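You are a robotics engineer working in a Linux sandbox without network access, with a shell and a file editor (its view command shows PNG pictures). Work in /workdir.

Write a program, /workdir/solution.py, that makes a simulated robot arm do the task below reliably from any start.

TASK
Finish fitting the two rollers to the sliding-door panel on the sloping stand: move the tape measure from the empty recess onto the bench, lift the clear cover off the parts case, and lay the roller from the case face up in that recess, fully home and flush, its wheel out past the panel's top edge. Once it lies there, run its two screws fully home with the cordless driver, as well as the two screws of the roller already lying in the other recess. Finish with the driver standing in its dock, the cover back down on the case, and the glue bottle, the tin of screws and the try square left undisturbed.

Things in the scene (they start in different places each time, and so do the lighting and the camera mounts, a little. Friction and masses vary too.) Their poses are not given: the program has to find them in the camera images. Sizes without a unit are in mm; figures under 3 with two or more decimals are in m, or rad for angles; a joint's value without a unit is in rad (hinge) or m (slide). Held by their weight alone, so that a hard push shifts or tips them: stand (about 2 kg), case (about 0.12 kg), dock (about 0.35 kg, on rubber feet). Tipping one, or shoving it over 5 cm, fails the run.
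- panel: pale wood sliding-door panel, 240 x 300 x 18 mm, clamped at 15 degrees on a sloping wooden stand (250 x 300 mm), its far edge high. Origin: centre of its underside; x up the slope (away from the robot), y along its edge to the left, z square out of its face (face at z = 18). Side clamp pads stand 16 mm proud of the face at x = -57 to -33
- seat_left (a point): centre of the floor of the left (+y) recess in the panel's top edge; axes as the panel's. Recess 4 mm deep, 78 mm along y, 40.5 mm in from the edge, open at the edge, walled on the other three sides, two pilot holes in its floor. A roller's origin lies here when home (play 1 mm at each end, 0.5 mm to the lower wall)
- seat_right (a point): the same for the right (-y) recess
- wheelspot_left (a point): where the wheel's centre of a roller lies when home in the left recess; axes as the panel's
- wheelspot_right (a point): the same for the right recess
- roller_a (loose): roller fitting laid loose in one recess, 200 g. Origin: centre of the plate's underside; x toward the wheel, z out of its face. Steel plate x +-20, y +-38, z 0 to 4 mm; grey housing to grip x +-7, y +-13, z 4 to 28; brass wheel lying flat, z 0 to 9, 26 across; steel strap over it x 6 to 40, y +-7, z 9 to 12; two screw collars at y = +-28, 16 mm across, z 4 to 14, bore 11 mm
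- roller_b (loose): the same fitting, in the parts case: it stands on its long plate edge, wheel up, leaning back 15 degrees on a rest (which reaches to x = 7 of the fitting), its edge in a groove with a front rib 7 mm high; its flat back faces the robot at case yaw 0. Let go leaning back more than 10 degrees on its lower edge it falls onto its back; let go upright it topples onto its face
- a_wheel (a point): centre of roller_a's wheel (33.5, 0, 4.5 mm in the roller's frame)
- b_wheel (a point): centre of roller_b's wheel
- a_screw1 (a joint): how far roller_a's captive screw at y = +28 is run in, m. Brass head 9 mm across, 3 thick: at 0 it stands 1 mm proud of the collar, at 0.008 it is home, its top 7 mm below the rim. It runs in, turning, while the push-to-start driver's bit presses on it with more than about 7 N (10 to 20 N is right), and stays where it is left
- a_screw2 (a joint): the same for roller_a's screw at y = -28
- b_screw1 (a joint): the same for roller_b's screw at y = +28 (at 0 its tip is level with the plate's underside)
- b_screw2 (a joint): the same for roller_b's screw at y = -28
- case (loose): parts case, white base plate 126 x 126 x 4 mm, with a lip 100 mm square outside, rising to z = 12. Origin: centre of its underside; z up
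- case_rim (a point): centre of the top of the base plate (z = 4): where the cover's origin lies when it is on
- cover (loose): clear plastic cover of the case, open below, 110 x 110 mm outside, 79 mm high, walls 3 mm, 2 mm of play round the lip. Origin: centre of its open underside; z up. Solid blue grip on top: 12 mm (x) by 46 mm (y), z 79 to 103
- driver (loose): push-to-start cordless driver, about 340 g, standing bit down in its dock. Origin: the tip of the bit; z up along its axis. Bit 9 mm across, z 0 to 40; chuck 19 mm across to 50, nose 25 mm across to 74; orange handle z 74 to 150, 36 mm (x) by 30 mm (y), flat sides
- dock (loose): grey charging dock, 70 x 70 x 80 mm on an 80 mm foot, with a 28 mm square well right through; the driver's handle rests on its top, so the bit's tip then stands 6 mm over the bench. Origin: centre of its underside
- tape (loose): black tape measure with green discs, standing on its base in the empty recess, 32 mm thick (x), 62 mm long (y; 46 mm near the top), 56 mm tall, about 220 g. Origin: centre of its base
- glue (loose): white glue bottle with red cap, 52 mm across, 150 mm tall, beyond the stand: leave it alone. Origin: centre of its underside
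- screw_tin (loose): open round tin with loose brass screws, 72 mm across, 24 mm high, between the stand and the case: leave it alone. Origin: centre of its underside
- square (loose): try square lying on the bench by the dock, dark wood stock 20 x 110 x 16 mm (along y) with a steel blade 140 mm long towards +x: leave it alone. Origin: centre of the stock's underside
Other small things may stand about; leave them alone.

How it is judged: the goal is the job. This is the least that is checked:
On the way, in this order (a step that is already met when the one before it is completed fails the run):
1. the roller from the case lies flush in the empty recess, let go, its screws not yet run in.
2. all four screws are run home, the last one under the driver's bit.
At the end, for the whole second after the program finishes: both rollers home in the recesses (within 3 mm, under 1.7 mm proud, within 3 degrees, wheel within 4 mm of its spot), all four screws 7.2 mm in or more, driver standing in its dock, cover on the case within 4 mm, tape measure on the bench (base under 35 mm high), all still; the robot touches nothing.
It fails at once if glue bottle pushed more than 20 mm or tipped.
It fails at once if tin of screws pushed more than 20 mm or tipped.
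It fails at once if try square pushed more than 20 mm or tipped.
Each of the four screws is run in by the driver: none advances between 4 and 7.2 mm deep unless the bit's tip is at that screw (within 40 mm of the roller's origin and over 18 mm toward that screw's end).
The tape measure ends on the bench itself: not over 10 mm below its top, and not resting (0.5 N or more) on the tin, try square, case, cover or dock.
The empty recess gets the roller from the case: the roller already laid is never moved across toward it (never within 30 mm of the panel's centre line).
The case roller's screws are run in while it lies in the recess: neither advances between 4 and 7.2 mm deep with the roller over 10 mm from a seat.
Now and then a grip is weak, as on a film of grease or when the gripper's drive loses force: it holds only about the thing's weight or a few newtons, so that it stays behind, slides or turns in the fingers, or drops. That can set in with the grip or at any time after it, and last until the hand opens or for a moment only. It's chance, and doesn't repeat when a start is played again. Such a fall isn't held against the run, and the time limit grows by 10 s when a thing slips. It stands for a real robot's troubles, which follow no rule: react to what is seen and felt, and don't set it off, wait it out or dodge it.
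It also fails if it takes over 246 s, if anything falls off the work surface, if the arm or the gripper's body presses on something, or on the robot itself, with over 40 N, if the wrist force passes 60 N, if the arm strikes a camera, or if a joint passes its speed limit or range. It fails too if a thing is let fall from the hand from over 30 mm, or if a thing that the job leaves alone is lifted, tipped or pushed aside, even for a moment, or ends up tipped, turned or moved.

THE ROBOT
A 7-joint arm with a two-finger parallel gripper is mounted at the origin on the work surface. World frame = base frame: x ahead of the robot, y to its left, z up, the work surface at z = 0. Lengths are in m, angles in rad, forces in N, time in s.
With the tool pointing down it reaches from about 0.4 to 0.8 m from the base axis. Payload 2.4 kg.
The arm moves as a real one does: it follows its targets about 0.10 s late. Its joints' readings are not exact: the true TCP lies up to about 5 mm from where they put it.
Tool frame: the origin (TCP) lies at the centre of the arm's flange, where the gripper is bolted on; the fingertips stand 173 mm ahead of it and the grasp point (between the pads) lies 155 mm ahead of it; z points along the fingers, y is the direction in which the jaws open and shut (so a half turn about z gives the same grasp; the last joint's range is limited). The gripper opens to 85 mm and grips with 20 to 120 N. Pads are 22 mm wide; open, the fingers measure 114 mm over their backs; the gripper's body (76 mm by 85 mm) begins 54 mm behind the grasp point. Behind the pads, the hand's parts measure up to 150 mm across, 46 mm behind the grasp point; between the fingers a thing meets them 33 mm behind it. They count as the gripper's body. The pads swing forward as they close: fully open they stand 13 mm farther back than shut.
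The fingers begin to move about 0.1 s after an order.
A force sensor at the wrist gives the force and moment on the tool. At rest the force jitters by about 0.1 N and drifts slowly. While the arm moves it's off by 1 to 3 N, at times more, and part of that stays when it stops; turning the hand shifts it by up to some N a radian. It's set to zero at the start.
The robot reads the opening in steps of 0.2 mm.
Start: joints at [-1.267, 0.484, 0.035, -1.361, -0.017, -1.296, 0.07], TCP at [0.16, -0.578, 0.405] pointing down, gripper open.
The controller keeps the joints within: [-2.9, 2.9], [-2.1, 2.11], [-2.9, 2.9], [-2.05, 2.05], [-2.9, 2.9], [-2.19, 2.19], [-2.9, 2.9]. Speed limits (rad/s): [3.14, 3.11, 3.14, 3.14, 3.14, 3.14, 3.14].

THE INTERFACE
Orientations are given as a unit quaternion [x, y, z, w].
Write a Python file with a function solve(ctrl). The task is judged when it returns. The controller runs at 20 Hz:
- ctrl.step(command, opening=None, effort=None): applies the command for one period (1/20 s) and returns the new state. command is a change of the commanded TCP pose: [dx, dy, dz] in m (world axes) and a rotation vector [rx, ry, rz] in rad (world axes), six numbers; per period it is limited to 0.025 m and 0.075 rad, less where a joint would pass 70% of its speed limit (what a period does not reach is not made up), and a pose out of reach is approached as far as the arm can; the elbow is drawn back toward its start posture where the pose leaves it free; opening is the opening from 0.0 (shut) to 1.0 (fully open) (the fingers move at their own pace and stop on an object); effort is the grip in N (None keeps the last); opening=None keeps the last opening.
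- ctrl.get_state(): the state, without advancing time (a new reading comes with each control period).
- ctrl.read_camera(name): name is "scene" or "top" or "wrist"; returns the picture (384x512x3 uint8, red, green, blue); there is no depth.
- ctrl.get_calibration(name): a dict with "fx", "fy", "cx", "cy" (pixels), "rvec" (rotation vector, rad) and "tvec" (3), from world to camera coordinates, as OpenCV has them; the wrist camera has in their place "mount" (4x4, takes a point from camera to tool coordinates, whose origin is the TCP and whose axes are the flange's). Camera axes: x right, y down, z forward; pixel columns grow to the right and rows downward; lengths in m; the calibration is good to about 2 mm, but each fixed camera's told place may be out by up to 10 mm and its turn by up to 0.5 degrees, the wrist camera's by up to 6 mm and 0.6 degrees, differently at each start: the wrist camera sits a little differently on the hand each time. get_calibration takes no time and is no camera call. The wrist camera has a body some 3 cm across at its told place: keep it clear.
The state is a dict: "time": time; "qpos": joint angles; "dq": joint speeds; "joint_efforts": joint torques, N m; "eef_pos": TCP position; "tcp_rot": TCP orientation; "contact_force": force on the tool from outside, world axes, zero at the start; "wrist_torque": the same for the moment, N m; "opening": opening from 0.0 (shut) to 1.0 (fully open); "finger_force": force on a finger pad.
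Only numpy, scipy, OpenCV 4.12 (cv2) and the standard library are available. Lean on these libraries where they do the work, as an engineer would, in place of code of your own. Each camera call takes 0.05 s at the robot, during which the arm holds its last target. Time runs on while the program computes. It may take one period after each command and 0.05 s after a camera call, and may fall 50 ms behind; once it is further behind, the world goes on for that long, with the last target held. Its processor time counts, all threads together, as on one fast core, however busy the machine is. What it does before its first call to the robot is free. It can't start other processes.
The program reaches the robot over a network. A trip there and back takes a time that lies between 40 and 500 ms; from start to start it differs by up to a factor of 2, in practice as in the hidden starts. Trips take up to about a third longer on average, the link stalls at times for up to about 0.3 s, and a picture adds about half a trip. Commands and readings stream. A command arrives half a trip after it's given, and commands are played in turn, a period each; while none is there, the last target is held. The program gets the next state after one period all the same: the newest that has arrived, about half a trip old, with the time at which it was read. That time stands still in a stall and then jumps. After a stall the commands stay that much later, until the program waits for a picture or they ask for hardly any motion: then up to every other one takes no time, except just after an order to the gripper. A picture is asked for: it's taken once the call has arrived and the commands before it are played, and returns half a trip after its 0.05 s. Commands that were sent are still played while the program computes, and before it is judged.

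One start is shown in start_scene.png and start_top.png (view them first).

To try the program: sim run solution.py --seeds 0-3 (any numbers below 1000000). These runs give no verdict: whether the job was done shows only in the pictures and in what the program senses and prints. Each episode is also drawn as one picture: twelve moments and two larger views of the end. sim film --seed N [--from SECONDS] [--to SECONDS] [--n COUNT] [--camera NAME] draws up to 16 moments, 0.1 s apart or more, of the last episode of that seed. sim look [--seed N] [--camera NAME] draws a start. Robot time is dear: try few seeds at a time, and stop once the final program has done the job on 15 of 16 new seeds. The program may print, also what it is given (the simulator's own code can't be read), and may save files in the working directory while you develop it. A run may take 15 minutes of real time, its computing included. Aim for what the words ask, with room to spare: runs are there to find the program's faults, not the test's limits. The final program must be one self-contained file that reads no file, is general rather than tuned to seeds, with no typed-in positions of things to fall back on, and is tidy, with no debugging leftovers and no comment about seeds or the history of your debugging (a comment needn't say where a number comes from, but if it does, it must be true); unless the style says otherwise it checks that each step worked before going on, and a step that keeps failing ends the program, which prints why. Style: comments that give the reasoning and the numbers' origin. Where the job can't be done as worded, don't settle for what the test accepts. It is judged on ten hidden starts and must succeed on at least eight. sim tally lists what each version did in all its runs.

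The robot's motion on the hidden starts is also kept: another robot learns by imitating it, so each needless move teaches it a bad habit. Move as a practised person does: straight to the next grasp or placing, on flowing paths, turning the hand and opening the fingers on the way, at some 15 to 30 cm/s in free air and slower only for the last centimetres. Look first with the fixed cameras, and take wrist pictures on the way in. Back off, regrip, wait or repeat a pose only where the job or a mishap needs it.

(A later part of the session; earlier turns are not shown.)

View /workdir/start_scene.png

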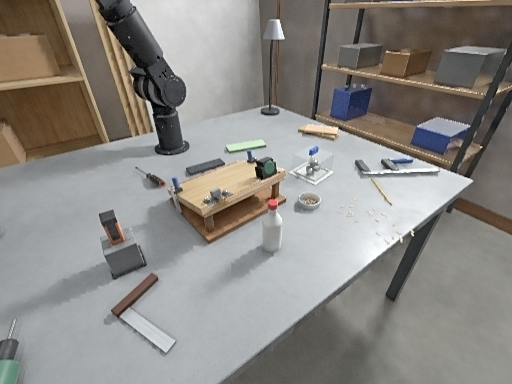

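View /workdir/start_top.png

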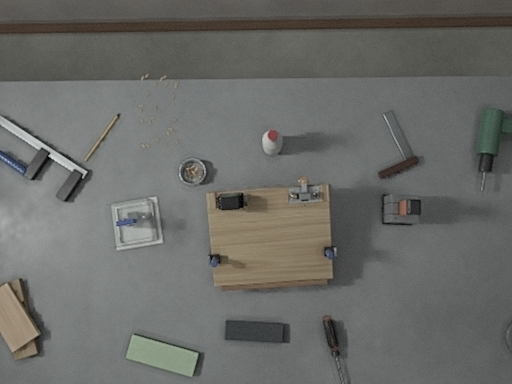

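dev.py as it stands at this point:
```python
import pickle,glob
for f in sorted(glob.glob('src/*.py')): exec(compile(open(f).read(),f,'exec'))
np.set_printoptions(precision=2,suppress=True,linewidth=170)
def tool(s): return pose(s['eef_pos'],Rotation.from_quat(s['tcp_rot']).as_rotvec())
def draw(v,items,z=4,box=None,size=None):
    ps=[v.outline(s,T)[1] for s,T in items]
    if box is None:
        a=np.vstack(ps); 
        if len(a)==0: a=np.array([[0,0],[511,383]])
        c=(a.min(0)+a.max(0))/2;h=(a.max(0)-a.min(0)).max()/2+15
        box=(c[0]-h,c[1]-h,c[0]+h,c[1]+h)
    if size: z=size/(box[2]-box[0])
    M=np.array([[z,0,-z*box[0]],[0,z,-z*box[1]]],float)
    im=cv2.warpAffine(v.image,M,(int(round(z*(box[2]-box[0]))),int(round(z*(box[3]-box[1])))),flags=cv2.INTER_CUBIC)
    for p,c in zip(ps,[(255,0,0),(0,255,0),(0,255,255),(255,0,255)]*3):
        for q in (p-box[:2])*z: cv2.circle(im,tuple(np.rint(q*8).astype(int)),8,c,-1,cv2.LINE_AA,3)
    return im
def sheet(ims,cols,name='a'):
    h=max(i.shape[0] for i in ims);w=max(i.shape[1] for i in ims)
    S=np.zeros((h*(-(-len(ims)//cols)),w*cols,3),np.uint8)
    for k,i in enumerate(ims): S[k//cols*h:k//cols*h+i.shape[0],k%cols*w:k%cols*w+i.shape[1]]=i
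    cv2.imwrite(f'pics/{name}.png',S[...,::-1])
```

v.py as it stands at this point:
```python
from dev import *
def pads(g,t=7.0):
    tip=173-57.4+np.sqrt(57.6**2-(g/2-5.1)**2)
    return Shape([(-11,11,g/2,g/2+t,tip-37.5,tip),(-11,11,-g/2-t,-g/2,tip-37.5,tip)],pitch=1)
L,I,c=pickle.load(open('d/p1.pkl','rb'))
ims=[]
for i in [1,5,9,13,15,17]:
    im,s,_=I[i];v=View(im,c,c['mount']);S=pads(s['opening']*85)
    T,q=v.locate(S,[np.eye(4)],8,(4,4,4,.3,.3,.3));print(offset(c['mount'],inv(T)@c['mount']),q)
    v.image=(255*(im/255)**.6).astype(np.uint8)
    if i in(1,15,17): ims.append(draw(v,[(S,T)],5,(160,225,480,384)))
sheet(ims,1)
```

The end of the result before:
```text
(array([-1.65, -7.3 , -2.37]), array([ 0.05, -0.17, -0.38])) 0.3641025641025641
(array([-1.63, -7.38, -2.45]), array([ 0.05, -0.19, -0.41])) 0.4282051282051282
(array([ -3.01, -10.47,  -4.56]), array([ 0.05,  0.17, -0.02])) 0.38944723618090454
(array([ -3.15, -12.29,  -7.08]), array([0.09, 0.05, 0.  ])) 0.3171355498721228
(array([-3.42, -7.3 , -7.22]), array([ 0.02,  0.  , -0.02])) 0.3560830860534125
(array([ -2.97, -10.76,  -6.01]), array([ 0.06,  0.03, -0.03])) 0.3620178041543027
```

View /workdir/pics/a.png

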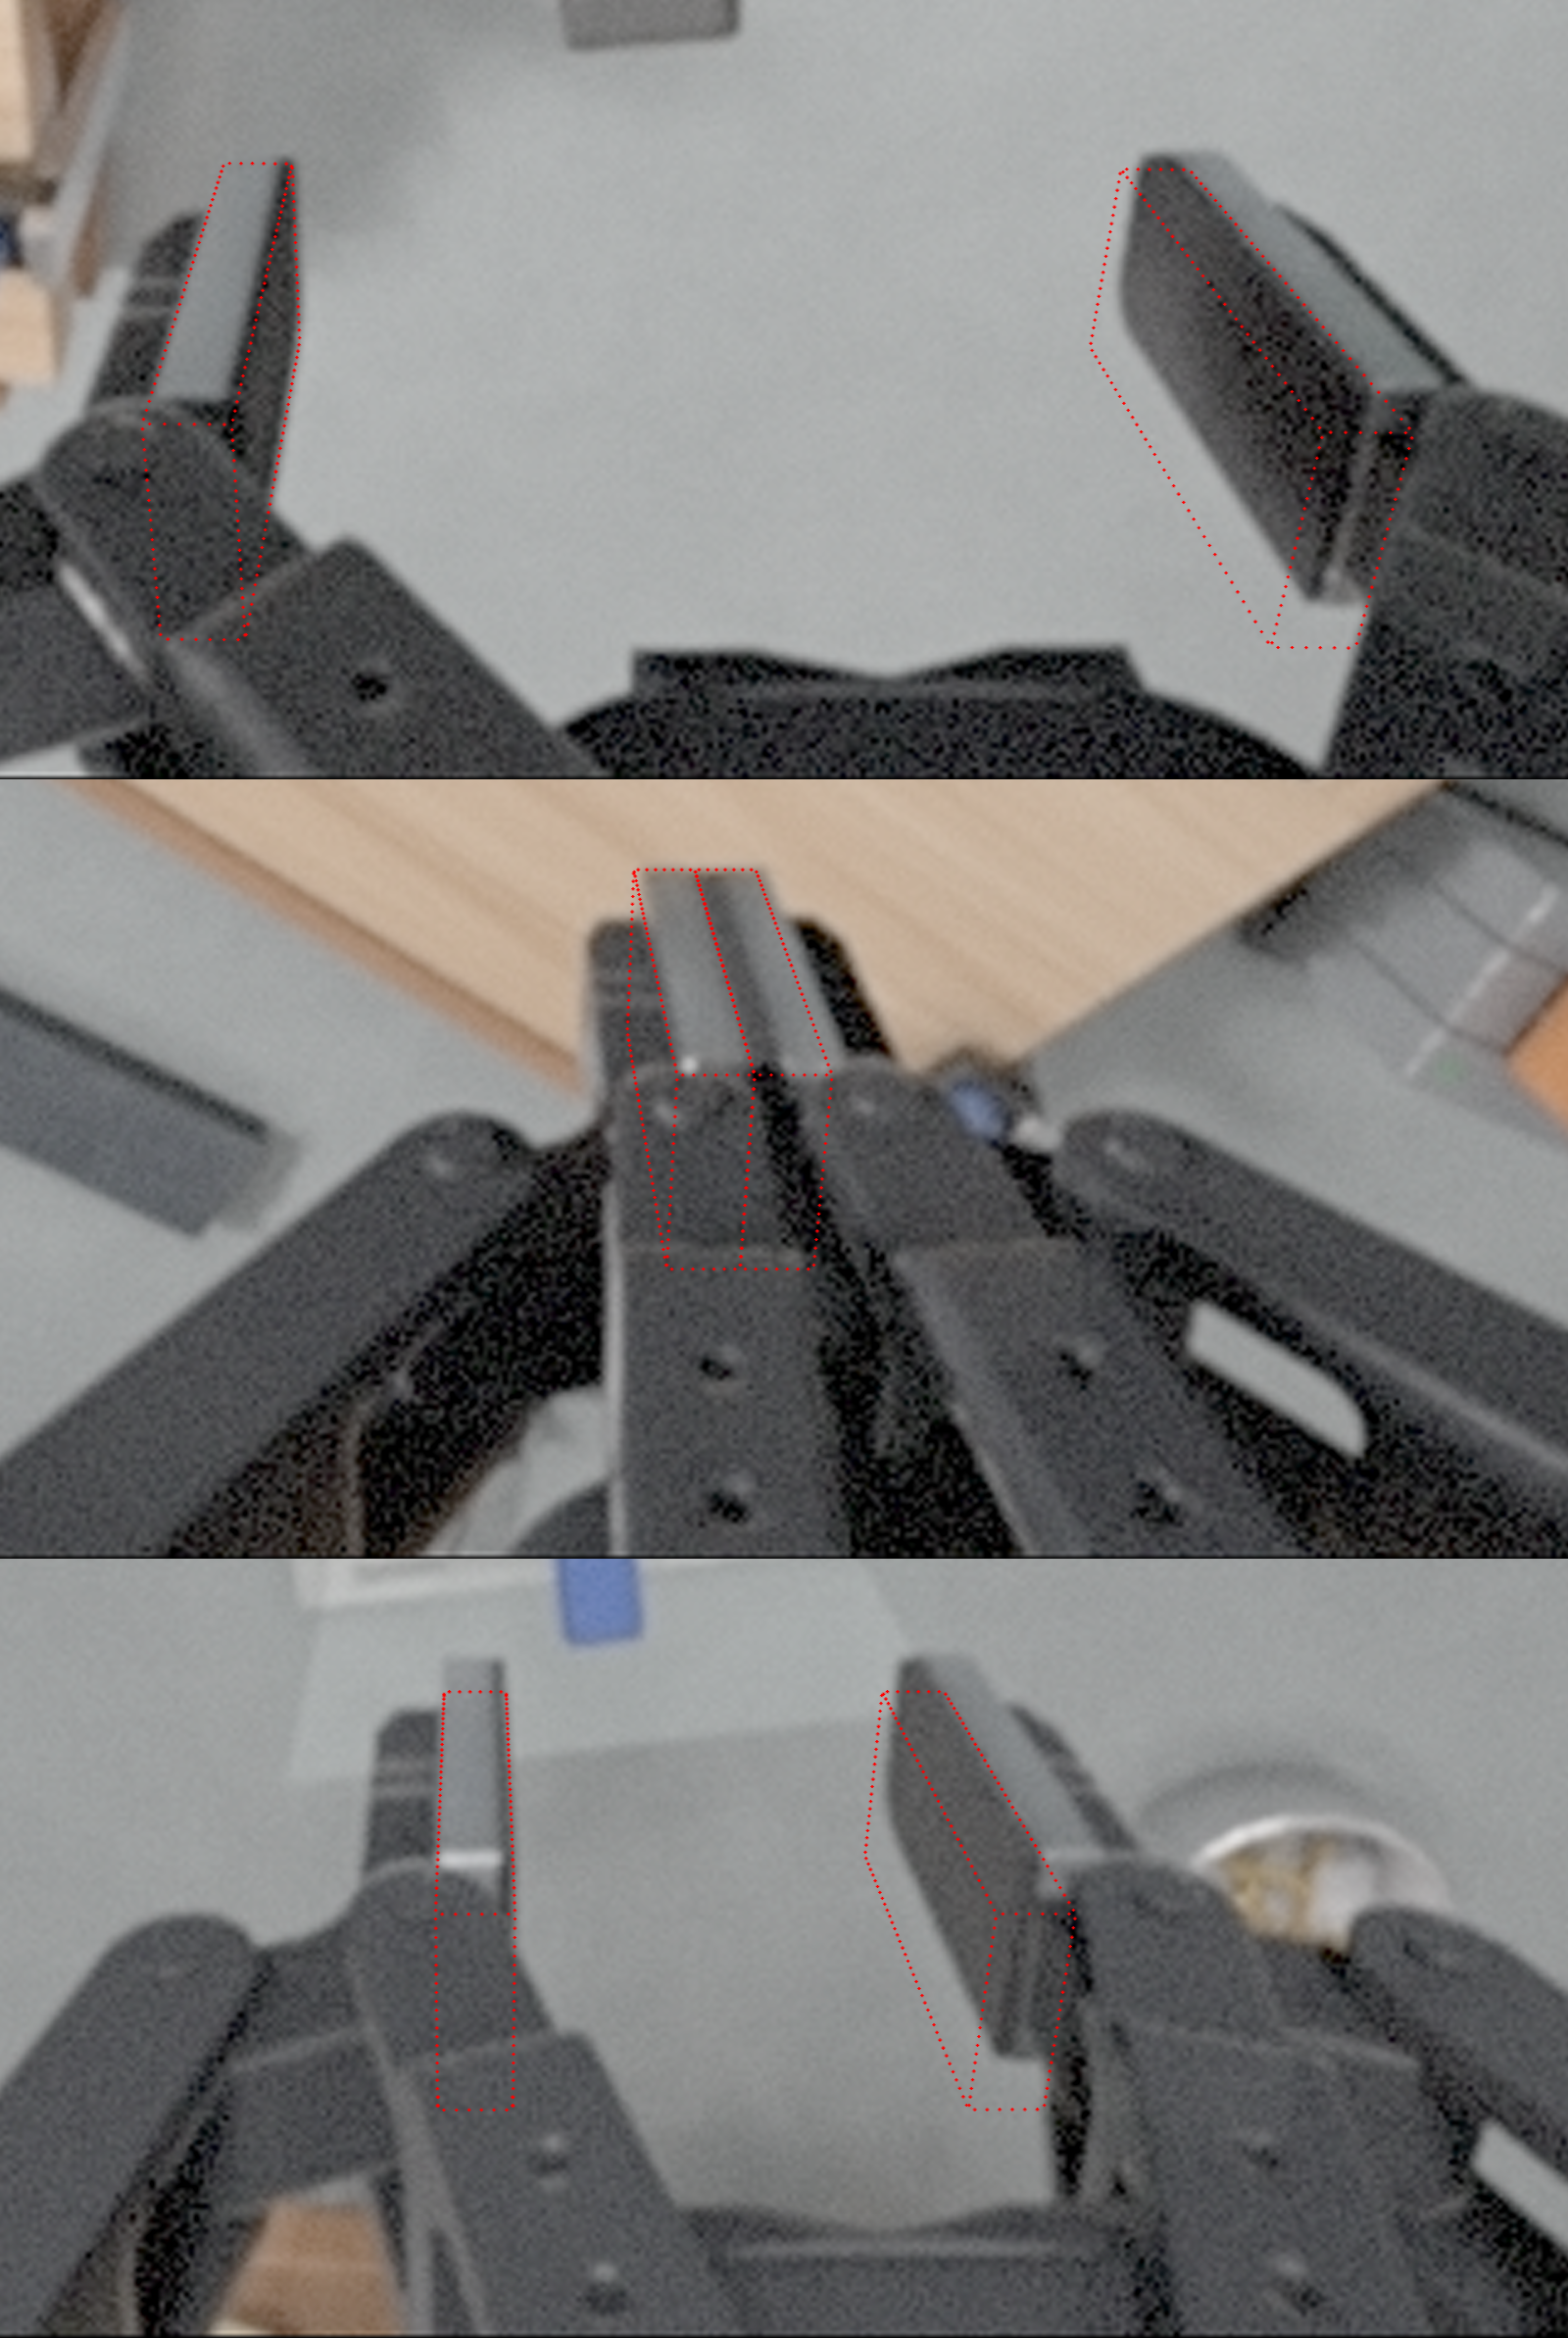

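```bash
cd /workdir; cat > src/b_models.py <<'E'

# ---------------------------------------------------------------------------------------------
# The parts. Sizes are the job description's, except those marked as measured in wrist pictures.
# ---------------------------------------------------------------------------------------------

def chain(*points):
    return list(zip(points, points[1:]))


def square(half, z):
    return chain((half, half, z), (-half, half, z), (-half, -half, z), (half, -half, z), (half, half, z))


SLOPE = 15  # degrees: the panel's slope, and also the roller's lean in the case
SEAT_Y = 90  # from the panel's centre line to the middle of a recess (measured)


def seat_on_panel(side):
    """A roller's home: its 40 mm plate ends at the top edge (x = 120), 4 mm below the face."""
    return shift(100, side * SEAT_Y, 14)


def recess_lines(y):
    """A recess's rim, and the notch that it cuts into the panel's top edge."""
    return chain((120, y - 39, 18), (79.5, y - 39, 18), (79.5, y + 39, 18), (120, y + 39, 18),
                 (120, y + 39, 14), (120, y - 39, 14), (120, y - 39, 18))


PANEL = Shape(
    lines=chain((120, SEAT_Y + 39, 18), (120, 150, 18), (-120, 150, 18), (-120, -150, 18), (120, -150, 18),
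                (120, -SEAT_Y - 39, 18))
    + chain((120, 39 - SEAT_Y, 18), (120, SEAT_Y - 39, 18)) + recess_lines(SEAT_Y) + recess_lines(-SEAT_Y),
    hidden=[(-120, 120, -150, 150, 0, 14), (-120, 79.5, -150, 150, 0, 18),
            (0, 120, 39 - SEAT_Y, SEAT_Y - 39, 0, 18), (0, 120, SEAT_Y + 39, 150, 0, 18),
            (0, 120, -150, -SEAT_Y - 39, 0, 18), (-59, -31, 128, 165, 0, 45), (-59, -31, -165, -128, 0, 45)],
    pitch=2.5)
ROLLER = Shape(
    boxes=[(-7, 7, -13, 13, 4, 28), (6, 40, -7, 7, 9, 12)],
    cylinders=[(33.5, 0, 13, 0, 9), (0, 28, 8, 4, 14), (0, -28, 8, 4, 14)],
    lines=chain((20, 38, 4), (-20, 38, 4), (-20, -38, 4), (20, -38, 4), (20, 38, 4)),
    hidden=[(-20, 20, -38, 38, 0, 4)], pitch=1.5)
E
cat > v.py <<'E'
from dev import *
def hand(g):
    tip=173-57.4+np.sqrt(57.6**2-(g/2-5.1)**2)
    return Shape(hidden=[(-14,14,g/2-3,g/2+18,100,tip+4),(-14,14,-g/2-18,-g/2+3,100,tip+4),(-20,22,-80,80,60,tip-32)])
L,I,c=pickle.load(open('d/p1.pkl','rb'))
D=pickle.load(open('d/s0.pkl','rb'))
P0=pose([.53,-.05,.083])@turn(z=-6)@turn(y=-15)
for n in ['top','scene']:
    v=View(D[n],D['c'+n],inv(pose(D['c'+n]['tvec'],D['c'+n]['rvec'])));P,q=v.locate(PANEL,yawed(P0,range(-4,5,2)),30,(20,20,20,.1,.1,5));print(P[:3,3]*1e3,heading(P),q)
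ims=[];out=[]
for i in range(1,16,2):
    im,s,_=I[i];v=View(im,c,tool(s)@c['mount'],[(hand(s['opening']*85),tool(s))])
    P,q=v.locate(PANEL,[shift(z=z)@T for z in range(-16,12,4) for T in yawed(P0,[-1,0,1])],30,(20,20,20,.5,.5,5),keep=4)
    A,qa=v.locate(ROLLER,[P@seat_on_panel(-1)],5,(3,3,3,.3,.3,2),axes=P)
    print(P[:3,3]*1e3,round(heading(P),2),round(q,2),*offset(P,A),round(qa,2))
    ims.append(draw(v,[(PANEL,P),(ROLLER,A)],2,(0,0,512,384)));out.append((P,A))
sheet([ims[i] for i in (1,2,4,5)],2);pickle.dump(out,open('d/p1fit.pkl','wb'))
E
python3 v.py
```

View /workdir/pics/a.png

```text
[529.35 -44.96  73.47] -6.942342031001541 0.8747628083491461
[527.6  -50.47  86.28] -6.897187249853916 0.7599164926931107
[512.11 -50.75  76.52] -6.16 0.68 [103.28 -87.97  10.11] [-0.1   0.04  0.01] 0.67
[518.89 -51.17  73.7 ] -5.55 0.67 [ 99.32 -89.98  13.26] [-0.02  0.12  0.18] 0.62
[519.57 -50.39  75.14] -5.62 0.7 [ 99.63 -89.82  14.28] [-0.02  0.   -0.33] 0.57
[521.22 -49.83  72.85] -5.73 0.63 [ 99.16 -92.04  14.32] [ 0.01 -0.03 -0.36] 0.63
[522.81 -49.14  89.98] -5.74 0.78 [100. -90.  14.] [ 0. -0. -0.] 0.0
[535.58 -45.58  85.3 ] -6.04 0.51 [ 97.57 -95.14  12.88] [-0.01 -0.02  0.27] 0.36
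[526.38 -52.05  75.67] -5.43 0.5 [101.35 -89.73  13.25] [-0.01 -0.   -0.15] 0.37
[522.17 -50.73  75.21] -5.85 0.72 [ 99.02 -89.77  13.5 ] [-0.04 -0.05 -0.58] 0.65
```

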